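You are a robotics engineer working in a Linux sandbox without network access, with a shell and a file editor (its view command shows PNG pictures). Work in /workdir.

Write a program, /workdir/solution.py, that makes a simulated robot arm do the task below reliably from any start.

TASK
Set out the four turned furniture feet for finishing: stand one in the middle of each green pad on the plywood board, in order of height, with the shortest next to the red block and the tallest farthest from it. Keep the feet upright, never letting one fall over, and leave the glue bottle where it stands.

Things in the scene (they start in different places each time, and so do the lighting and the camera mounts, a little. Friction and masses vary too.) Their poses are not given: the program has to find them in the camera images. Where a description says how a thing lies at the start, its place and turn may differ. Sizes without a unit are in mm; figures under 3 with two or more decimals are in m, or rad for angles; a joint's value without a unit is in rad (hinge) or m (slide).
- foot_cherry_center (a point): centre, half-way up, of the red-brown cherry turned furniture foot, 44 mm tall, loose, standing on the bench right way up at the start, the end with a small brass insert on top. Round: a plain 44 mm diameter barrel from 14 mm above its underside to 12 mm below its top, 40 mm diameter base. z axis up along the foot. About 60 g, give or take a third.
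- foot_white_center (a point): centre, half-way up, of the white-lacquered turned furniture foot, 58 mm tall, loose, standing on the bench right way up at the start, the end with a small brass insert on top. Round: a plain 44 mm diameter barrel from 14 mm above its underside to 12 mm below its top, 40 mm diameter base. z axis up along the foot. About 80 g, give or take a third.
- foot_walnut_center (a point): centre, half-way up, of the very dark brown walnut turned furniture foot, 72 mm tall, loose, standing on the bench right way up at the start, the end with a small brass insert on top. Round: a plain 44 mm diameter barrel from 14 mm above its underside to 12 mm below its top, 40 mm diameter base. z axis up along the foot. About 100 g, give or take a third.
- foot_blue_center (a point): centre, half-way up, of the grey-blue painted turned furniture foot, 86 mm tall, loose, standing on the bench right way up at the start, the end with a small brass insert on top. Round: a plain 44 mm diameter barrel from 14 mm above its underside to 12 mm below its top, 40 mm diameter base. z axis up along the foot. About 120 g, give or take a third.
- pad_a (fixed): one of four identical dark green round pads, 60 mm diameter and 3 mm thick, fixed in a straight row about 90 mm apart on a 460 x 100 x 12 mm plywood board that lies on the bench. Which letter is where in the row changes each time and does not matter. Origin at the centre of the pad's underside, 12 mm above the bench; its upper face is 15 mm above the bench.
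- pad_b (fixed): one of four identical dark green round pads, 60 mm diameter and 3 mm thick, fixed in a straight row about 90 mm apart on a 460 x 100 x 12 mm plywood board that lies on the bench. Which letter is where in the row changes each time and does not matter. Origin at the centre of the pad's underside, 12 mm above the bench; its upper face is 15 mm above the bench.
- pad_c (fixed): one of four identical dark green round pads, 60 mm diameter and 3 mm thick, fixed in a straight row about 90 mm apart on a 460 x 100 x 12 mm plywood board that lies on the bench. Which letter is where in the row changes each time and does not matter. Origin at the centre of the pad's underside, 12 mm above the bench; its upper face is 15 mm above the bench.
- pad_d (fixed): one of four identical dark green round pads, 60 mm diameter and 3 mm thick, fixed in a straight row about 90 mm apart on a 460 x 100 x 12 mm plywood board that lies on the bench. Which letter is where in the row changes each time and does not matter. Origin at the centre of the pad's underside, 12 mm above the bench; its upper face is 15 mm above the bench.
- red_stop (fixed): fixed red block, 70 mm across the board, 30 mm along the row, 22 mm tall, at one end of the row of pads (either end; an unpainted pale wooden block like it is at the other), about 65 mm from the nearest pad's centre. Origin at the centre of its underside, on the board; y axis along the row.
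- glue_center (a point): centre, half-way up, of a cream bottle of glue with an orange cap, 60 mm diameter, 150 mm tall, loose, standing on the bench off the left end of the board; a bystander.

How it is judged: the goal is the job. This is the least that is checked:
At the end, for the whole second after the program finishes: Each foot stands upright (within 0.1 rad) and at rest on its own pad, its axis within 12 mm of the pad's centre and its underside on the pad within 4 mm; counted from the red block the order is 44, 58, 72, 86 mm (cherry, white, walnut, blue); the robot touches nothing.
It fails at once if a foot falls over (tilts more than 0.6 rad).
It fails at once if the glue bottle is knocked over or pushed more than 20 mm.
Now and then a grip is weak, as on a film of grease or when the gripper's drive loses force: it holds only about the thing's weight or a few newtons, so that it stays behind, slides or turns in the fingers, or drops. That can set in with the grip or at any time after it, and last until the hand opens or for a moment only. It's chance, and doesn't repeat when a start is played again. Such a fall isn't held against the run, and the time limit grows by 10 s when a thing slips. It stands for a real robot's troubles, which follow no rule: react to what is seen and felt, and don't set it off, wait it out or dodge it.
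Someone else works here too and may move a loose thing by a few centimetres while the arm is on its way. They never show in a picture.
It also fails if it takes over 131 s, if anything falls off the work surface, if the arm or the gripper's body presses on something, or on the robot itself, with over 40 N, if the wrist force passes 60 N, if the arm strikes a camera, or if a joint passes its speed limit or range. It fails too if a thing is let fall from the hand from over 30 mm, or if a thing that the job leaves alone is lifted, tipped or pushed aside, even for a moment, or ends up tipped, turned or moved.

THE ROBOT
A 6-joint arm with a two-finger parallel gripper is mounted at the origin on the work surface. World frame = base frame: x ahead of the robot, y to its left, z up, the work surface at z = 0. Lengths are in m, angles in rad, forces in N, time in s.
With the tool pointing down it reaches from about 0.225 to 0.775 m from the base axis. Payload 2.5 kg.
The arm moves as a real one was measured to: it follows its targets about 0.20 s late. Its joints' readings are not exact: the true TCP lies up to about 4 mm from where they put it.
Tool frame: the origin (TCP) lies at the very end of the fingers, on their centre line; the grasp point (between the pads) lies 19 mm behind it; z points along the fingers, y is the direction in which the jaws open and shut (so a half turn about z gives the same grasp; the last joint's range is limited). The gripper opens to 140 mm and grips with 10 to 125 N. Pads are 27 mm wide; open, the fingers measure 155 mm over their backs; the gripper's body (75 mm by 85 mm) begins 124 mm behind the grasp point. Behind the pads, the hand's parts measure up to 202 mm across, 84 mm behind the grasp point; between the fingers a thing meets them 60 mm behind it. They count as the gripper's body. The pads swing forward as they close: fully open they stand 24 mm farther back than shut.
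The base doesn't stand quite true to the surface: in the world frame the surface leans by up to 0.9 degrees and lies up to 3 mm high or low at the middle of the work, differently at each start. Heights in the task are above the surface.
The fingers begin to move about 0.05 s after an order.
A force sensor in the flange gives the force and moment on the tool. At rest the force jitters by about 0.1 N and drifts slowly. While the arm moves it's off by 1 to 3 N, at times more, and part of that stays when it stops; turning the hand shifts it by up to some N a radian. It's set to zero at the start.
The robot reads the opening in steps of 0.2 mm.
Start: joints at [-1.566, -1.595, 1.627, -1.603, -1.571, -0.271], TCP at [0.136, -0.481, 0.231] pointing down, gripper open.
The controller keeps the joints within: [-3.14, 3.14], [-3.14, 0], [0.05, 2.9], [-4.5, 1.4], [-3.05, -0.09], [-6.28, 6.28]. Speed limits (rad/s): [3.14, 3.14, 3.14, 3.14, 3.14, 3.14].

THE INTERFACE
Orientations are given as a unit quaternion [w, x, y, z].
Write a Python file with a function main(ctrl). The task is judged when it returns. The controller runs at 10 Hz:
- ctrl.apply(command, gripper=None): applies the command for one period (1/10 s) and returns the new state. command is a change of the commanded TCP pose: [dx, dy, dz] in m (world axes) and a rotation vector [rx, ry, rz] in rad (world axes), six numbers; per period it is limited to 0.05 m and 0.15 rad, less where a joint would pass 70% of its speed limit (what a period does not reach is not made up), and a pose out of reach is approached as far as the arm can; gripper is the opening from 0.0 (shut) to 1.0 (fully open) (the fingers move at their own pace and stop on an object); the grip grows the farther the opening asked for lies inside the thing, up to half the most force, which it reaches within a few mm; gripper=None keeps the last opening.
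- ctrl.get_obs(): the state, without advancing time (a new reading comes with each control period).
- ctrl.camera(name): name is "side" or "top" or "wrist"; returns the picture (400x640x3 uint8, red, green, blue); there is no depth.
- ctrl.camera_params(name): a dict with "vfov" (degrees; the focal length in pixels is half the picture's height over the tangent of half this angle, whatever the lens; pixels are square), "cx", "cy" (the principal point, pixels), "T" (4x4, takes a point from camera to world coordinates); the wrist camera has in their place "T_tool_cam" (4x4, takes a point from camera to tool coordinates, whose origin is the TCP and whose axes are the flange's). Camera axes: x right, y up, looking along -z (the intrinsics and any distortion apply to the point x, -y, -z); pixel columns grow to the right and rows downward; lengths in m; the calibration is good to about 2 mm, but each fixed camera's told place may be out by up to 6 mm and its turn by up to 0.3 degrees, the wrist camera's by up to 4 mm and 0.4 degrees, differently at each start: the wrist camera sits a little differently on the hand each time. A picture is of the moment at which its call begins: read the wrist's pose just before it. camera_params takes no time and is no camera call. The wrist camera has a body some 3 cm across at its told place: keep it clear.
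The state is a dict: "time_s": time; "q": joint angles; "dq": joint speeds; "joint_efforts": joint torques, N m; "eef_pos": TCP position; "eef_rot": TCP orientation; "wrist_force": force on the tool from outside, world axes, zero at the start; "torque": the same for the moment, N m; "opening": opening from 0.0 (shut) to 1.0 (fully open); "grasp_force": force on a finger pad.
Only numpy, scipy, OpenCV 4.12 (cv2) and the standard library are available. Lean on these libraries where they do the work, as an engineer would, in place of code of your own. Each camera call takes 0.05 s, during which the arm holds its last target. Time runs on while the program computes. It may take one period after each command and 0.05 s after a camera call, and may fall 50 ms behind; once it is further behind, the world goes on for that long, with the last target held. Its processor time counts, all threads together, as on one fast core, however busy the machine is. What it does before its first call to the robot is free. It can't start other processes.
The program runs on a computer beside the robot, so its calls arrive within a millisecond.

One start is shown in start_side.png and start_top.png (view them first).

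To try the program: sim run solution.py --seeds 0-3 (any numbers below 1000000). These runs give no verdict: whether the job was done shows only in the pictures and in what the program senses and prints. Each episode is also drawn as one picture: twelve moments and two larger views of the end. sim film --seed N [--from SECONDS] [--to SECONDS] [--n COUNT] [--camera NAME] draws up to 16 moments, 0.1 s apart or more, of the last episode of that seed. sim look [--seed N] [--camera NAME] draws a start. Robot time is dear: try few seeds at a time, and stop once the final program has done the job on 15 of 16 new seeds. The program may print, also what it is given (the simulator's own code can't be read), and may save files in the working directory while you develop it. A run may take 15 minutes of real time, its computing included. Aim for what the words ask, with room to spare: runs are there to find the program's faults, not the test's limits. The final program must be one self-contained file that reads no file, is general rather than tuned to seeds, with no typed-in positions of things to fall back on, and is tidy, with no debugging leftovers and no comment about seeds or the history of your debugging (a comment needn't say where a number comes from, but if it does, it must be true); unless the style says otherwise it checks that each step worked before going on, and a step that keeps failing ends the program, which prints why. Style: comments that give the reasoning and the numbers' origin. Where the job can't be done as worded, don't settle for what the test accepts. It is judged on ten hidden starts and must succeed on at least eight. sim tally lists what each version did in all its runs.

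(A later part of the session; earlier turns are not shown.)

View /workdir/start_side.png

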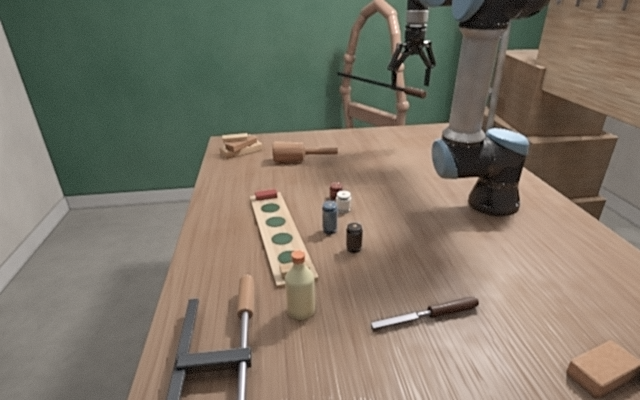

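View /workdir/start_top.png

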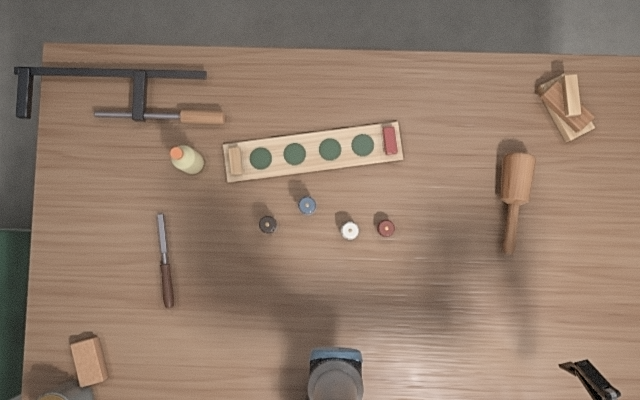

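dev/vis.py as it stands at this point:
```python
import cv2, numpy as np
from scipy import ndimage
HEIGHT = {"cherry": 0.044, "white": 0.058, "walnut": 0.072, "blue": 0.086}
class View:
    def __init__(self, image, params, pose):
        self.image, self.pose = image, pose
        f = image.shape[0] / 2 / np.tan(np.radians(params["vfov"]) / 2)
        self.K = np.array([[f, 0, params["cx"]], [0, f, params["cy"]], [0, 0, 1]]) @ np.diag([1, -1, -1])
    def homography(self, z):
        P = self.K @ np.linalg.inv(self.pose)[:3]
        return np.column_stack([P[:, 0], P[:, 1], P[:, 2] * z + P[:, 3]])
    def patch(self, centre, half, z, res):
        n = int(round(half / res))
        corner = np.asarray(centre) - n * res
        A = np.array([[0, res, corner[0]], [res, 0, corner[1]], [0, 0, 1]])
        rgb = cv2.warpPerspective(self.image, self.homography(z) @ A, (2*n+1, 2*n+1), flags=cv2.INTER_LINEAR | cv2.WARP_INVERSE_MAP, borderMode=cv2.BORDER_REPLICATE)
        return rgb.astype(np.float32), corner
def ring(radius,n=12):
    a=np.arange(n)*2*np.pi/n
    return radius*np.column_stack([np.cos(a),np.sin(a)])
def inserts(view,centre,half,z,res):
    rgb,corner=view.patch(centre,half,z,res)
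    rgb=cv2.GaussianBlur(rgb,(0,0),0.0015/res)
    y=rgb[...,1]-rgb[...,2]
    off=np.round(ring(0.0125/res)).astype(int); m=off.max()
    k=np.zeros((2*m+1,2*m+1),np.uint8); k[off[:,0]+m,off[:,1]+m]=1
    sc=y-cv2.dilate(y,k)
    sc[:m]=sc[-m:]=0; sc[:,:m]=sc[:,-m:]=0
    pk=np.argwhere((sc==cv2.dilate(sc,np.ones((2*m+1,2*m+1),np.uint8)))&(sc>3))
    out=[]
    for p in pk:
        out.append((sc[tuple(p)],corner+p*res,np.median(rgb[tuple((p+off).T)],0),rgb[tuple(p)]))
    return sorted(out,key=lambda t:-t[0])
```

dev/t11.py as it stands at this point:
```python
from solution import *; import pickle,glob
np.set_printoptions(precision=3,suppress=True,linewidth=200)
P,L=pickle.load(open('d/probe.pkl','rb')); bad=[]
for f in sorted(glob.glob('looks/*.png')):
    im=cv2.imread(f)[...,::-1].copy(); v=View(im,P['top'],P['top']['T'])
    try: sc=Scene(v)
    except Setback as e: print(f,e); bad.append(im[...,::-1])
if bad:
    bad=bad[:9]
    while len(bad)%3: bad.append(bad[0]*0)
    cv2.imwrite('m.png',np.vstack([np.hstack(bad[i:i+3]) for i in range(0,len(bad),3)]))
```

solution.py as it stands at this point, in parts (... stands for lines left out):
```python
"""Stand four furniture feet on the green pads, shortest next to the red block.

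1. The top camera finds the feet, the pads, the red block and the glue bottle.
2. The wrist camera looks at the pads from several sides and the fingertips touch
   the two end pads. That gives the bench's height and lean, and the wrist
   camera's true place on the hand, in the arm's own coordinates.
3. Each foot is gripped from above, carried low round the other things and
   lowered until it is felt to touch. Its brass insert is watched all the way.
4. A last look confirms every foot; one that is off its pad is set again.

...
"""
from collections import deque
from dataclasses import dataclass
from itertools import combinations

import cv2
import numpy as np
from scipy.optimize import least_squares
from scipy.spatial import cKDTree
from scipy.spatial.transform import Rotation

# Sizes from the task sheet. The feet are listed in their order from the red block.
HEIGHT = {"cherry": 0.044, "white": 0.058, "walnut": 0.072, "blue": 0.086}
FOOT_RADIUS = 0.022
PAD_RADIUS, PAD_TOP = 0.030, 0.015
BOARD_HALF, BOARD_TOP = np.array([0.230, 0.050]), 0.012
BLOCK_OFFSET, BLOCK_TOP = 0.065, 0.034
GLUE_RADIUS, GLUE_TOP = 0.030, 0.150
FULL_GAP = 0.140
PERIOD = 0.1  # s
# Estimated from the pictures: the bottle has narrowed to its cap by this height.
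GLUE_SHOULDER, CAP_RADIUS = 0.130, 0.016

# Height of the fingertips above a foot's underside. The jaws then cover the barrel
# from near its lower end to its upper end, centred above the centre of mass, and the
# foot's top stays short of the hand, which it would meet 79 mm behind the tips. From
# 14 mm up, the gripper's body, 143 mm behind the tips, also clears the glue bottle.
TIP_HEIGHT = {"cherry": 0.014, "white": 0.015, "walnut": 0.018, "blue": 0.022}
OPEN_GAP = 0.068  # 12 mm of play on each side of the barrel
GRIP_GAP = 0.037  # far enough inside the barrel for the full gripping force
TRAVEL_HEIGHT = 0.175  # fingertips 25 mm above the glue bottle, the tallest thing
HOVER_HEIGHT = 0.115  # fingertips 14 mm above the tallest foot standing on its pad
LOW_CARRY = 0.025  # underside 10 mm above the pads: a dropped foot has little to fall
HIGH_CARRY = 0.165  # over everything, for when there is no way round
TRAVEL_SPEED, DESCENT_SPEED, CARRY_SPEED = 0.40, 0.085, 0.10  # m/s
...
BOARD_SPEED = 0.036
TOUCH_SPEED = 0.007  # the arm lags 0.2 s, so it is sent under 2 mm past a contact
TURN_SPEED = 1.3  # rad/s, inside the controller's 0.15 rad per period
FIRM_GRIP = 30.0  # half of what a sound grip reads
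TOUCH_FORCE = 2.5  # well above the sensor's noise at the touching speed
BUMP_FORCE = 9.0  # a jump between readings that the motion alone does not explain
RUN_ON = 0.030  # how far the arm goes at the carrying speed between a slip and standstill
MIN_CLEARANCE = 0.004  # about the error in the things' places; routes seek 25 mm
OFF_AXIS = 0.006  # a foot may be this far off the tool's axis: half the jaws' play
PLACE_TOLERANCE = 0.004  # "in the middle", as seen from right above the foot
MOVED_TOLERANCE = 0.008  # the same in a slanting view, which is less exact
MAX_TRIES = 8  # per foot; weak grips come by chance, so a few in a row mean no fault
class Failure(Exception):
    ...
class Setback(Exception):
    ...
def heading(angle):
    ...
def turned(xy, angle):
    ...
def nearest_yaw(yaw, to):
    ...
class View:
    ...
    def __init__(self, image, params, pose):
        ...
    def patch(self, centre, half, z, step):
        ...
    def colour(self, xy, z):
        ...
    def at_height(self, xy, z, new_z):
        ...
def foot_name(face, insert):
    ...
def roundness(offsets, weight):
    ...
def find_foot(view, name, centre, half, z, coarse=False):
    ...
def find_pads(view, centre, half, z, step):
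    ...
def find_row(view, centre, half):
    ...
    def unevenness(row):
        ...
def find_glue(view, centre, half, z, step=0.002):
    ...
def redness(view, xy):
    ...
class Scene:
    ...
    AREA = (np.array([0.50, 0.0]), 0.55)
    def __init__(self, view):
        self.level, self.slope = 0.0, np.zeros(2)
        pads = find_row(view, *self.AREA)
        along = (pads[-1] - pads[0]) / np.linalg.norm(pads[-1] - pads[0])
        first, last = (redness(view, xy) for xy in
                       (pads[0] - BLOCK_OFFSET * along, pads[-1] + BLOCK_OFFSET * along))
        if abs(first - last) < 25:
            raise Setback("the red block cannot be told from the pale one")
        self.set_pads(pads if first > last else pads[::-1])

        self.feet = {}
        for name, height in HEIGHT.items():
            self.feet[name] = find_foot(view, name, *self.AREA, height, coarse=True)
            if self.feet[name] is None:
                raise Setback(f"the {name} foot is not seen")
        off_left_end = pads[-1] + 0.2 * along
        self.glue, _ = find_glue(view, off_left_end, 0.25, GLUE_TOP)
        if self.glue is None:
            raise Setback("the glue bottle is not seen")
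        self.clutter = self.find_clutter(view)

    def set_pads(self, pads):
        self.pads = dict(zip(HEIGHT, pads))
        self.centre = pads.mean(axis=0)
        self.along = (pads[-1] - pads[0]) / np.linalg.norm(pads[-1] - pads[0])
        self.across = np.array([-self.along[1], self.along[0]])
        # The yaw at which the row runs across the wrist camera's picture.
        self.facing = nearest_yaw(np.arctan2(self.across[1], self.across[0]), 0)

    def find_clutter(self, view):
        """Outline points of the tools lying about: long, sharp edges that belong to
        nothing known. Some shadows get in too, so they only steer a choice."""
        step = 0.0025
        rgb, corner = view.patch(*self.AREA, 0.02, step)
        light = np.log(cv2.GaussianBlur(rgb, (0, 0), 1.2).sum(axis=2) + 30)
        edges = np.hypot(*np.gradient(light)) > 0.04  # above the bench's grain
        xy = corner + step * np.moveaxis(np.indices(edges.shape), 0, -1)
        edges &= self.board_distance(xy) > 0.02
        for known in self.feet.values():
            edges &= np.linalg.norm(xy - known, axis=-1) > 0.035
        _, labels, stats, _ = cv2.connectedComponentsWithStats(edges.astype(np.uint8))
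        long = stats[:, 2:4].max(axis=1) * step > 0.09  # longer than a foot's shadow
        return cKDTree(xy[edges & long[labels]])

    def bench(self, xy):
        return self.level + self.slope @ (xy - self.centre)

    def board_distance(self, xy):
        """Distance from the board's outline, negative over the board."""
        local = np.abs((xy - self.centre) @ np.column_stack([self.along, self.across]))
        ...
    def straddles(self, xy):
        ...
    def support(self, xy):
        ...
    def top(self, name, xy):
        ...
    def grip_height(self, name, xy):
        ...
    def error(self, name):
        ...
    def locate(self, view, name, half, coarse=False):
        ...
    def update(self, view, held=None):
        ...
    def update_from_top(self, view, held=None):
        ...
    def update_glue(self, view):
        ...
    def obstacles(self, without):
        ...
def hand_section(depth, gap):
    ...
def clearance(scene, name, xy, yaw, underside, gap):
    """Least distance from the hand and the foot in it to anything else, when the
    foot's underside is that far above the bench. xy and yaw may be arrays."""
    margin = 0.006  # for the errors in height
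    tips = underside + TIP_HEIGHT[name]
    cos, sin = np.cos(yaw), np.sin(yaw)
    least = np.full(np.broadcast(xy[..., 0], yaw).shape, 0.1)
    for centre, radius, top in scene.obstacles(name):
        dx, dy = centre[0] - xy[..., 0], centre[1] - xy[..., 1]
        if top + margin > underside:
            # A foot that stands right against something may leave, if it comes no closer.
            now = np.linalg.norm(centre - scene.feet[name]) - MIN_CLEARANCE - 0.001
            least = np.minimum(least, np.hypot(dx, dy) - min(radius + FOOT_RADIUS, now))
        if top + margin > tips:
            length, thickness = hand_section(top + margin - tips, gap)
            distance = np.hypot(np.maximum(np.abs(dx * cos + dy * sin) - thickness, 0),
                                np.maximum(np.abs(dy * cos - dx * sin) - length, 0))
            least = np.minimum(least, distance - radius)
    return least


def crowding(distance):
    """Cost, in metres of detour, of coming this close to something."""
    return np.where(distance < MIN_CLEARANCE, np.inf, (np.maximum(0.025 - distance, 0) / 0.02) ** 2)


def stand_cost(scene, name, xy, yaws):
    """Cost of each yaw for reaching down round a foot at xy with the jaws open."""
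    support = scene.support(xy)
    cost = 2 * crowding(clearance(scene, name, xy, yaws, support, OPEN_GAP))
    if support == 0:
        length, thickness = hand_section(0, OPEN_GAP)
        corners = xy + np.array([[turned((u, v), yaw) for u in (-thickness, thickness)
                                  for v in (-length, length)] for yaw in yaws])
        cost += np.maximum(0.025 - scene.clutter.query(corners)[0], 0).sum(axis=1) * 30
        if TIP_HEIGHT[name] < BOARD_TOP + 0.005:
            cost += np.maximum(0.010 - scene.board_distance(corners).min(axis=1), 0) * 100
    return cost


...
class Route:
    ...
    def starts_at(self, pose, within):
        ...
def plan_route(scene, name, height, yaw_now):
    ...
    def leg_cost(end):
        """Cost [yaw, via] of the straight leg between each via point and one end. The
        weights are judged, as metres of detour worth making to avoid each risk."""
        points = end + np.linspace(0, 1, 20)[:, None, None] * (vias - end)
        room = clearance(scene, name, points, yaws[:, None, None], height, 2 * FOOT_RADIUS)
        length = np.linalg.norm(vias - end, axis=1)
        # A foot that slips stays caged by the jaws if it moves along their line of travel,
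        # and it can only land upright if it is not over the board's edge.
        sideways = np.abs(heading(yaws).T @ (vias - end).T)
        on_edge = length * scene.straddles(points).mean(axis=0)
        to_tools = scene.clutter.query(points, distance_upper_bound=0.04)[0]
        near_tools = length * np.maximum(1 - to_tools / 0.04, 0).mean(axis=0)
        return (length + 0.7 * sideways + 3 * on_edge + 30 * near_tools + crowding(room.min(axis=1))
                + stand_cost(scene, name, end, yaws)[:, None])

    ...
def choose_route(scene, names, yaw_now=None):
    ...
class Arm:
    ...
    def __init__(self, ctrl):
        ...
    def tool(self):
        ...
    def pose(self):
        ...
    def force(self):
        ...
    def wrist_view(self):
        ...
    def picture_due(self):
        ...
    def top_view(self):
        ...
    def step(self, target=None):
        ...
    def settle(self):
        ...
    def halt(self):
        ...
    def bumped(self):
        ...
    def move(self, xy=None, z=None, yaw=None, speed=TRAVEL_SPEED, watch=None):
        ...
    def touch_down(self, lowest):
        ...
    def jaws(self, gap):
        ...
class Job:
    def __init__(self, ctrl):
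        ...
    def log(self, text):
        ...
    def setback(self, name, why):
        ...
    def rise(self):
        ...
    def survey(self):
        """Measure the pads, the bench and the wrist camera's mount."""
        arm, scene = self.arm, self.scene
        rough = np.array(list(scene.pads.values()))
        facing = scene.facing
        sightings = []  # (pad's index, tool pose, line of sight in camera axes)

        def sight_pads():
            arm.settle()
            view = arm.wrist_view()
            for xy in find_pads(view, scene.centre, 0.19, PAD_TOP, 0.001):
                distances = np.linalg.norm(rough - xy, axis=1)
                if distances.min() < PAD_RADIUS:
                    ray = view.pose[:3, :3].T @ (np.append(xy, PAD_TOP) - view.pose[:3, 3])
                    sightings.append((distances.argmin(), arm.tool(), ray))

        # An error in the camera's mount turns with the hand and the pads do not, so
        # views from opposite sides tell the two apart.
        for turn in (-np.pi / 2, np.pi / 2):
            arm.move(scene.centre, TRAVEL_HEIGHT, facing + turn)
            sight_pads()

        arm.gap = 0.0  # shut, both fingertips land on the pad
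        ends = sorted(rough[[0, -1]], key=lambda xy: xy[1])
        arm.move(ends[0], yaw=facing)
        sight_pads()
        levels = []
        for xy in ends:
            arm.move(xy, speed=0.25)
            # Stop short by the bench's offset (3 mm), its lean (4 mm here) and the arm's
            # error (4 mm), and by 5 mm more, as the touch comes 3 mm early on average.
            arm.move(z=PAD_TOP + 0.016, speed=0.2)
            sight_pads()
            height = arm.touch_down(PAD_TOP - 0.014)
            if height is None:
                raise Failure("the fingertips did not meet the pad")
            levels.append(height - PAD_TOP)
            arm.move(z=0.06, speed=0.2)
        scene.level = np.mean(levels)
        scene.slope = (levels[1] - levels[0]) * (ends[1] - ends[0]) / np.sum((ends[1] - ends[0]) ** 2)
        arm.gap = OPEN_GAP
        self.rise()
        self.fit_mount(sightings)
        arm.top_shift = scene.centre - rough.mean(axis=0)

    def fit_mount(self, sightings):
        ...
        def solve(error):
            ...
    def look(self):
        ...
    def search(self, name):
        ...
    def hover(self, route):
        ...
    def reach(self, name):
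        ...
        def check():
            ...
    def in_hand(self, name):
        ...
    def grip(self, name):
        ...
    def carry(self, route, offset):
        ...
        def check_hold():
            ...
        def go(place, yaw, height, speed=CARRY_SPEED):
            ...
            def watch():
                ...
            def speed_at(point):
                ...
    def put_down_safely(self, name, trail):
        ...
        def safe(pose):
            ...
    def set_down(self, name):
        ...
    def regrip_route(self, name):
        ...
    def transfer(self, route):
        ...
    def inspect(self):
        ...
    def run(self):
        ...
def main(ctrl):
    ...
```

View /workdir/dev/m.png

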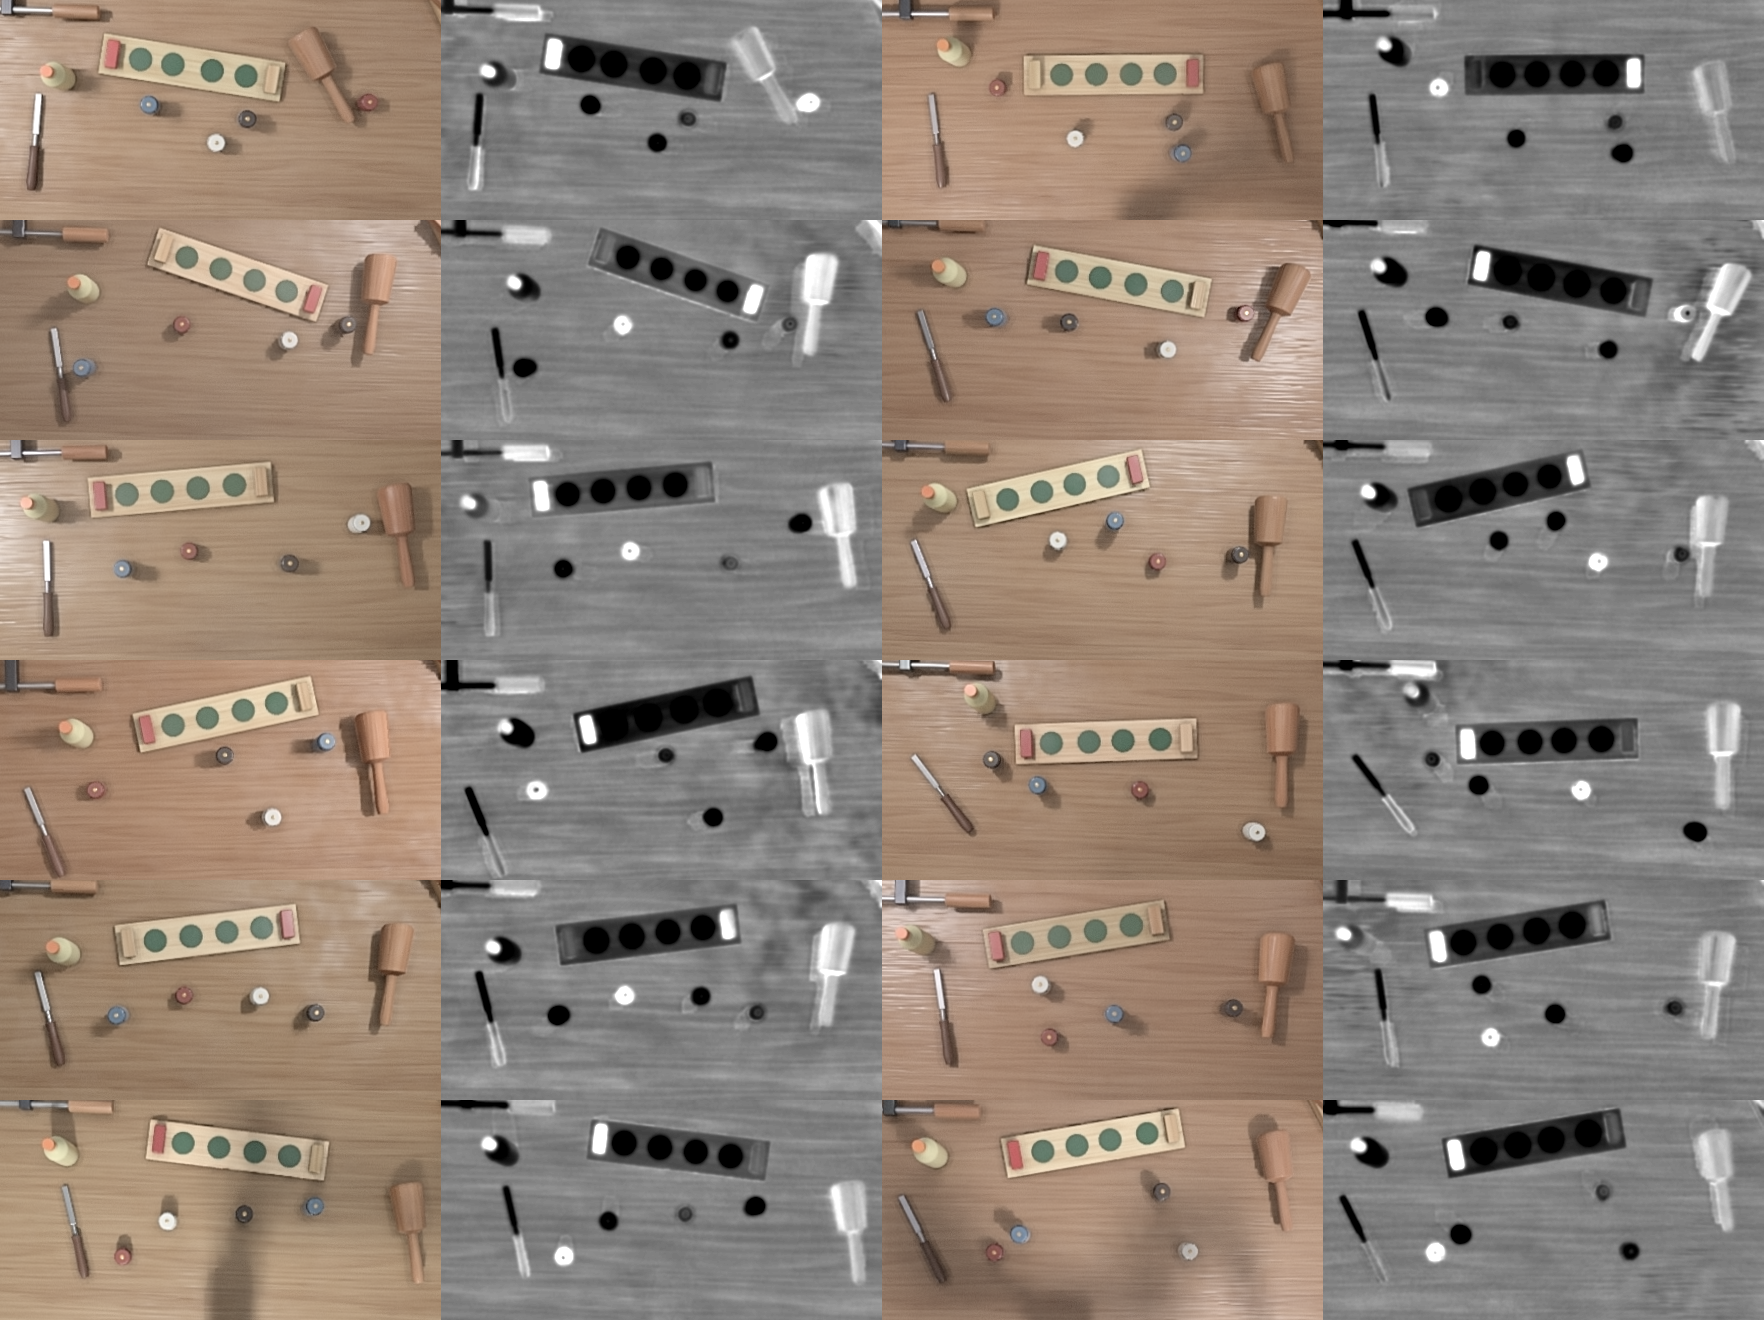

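```bash
cd /workdir; cp solution.py dev/v11.py; python3 - <<'E'
s=open('solution.py').read()
def rep(a,b):
    global s
    assert s.count(a)==1,a
    s=s.replace(a,b)
a=s.index("    def find_clutter("); b=s.index("    def bench(")
s=s[:a]+'''    def map_tools(self, view):
        """Map the distance to the tools lying about, which must not be touched either.

        A shadow darkens the bench but hardly changes its tint, whereas the wooden tools
        are redder than the bench around them and the steel ones much greyer.
        """
        rgb, self.map_corner = view.patch(*self.AREA, TOOL_MIDDLE, MAP_STEP)
        red, green, _ = cv2.split(cv2.GaussianBlur(rgb, (0, 0), 1))
        tint = np.clip(400 * (red - green) / (green + 20) + 30, 0, 255).astype(np.uint8)
        excess = (tint - cv2.medianBlur(tint, 101).astype(float)) / 400  # over a 25 cm square
        odd = (excess > 0.03) | (excess < -0.08)  # beyond the bench's grain and its glare

        # Blank out the known things; seen at a slant, they stretch from base to top.
        xy = self.map_corner + MAP_STEP * np.moveaxis(np.indices(odd.shape), 0, -1)
        odd &= self.board_distance(xy) > 0.012
        standing = [(place, FOOT_RADIUS, HEIGHT[name]) for name, place in self.feet.items()]
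        for place, radius, top in standing + [(self.glue, GLUE_RADIUS, GLUE_TOP)]:
            for z in np.linspace(0, top, 5):
                odd &= np.linalg.norm(xy - view.at_height(place, z, TOOL_MIDDLE), axis=-1) > radius + 0.008

        # Join up patchy outlines, then keep what is long and clearly unlike the bench.
        odd = ndimage.binary_opening(ndimage.binary_closing(odd, iterations=2))
        labels, _ = ndimage.label(odd)
        tools = np.zeros_like(odd)
        for label, box in enumerate(ndimage.find_objects(labels), 1):
            part = labels[box] == label
            if max(part.shape) * MAP_STEP > 0.06 and np.percentile(np.abs(excess[box][part]), 90) > 0.05:
                tools[box] |= part
        self.tool_map = ndimage.distance_transform_edt(~tools) * MAP_STEP

    def tool_distance(self, xy):
        cells = np.round((xy - self.map_corner) / MAP_STEP).astype(int).clip(0, len(self.tool_map) - 1)
        return self.tool_map[cells[..., 0], cells[..., 1]]

'''+s[b:]
rep("        self.clutter = self.find_clutter(view)\n","        self.map_tools(view)\n")
rep("from scipy.optimize","from scipy import ndimage\nfrom scipy.optimize")
rep("from scipy.spatial import cKDTree\n","")
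rep('''GLUE_SHOULDER, CAP_RADIUS = 0.130, 0.016
''','''GLUE_SHOULDER, CAP_RADIUS = 0.130, 0.016
# The tools' heights are not given, so all are taken to be as tall as the mallet's head
# looks, with their outline half-way up.
TOOL_TOP, TOOL_MIDDLE = 0.075, 0.035
MAP_STEP = 0.0025  # about one pixel of the top camera
''')
rep('''            least = np.minimum(least, distance - radius)
    return least
''','''            least = np.minimum(least, distance - radius)

    if TOOL_TOP + margin > underside:
        # The map is good to about 5 mm. Here too, a foot may leave from where it stands.
        doubt = min(0.005, scene.tool_distance(scene.feet[name]) - FOOT_RADIUS - 2 * MIN_CLEARANCE)
        least = np.minimum(least, scene.tool_distance(xy) - doubt - FOOT_RADIUS)
        length, thickness = hand_section(TOOL_TOP + margin - tips, gap)
        for offset in np.linspace(-1, 1, 5) * (length - thickness / 2):  # the hand as a row of discs
            disc = xy + offset * np.stack([-sin, cos], axis=-1)
            least = np.minimum(least, scene.tool_distance(disc) - doubt - thickness)
    return least
''')
a=s.index("    if support == 0:\n"); b=s.index("    return cost\n")
s=s[:a]+'''    if support == 0 and TIP_HEIGHT[name] < BOARD_TOP + 0.005:  # the tips could land on the board
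        length, thickness = hand_section(0, OPEN_GAP)
        corners = xy + np.array([[turned((u, v), yaw) for u in (-thickness, thickness)
                                  for v in (-length, length)] for yaw in yaws])
        cost += np.maximum(0.010 - scene.board_distance(corners).min(axis=1), 0) * 100
'''+s[b:]
rep('''        to_tools = scene.clutter.query(points, distance_upper_bound=0.04)[0]
        near_tools = length * np.maximum(1 - to_tools / 0.04, 0).mean(axis=0)
''','')
rep("3 * on_edge + 30 * near_tools + crowding","3 * on_edge + crowding")
rep("np.linspace(0, 1, 20)[:, None, None]","np.linspace(0, 1, 40)[:, None, None]")
rep('''        arm.top_shift = scene.centre - rough.mean(axis=0)
''','''        arm.top_shift = scene.centre - rough.mean(axis=0)
        scene.map_corner += arm.top_shift
''')
rep("the red block and the glue bottle.\n","the red block, the glue bottle and\n   the tools that lie about.\n")
open('solution.py','w').write(s)
E
cd dev; cat > u2.py <<'E'
import sys; sys.path.insert(0,'..')
from solution import *; import pickle,glob,time
P,L=pickle.load(open('d/probe.pkl','rb')); ims=[];T=[]
for f in sorted(glob.glob('looks/*.png')):
    im=cv2.imread(f)[...,::-1].copy(); v=View(im,P['top'],P['top']['T']); t=time.time(); sc=Scene(v); t1=time.time()
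    x=v.patch(*Scene.AREA,TOOL_MIDDLE,MAP_STEP)[0].astype(np.uint8)[...,::-1].copy()
    cv2.drawContours(x,cv2.findContours((sc.tool_map==0).astype(np.uint8),cv2.RETR_LIST,1)[0],-1,(255,255,0))
    px=lambda q:tuple(np.round((q-sc.map_corner)/MAP_STEP).astype(int)[::-1].tolist())
    names=list(HEIGHT); near=min(sc.tool_distance(q) for q in sc.feet.values()); worst=0
    while names:
        try: r=choose_route(sc,names)
        except Setback as e: print(f,e); worst=99; break
        names.remove(r.name); worst=max(worst,r.cost+10*(r.height>.1))
        if r.height>.1: print(f,r.name,'high')
        cv2.polylines(x,[np.array([px(r.start),px(r.via),px(sc.pads[r.name])])],False,(0,0,255) if r.height<.1 else (0,255,255))
        for q,y in((r.start,r.pick_yaw),(sc.pads[r.name],r.place_yaw)):
            d=heading(y+np.pi/2)*.043; cv2.line(x,px(q-d),px(q+d),(255,0,0),2)
        sc.feet[r.name]=sc.pads[r.name]
    T.append((t1-t,time.time()-t1))
    ims.append((worst,near,cv2.putText(x[130:330][::-1,::-1].copy(),f[10:-4],(200,195),0,.6,(0,255,255),2)))
print(np.max(T,0))
def sheet(L,n): cv2.imwrite(n,np.vstack([np.hstack([a[2] for a in L[i:i+4]]) for i in range(0,36,4)]))
sheet(sorted(ims,key=lambda a:-a[0]),'m.png'); sheet(ims[60:],'m2.png')
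E
python3 u2.py
```

View /workdir/dev/m.png

View /workdir/dev/m2.png

```text
looks/top_226.png there is no room for the fingers at either end of the way (white)
looks/top_371.png cherry high
[0.38965702 0.98170686]
```

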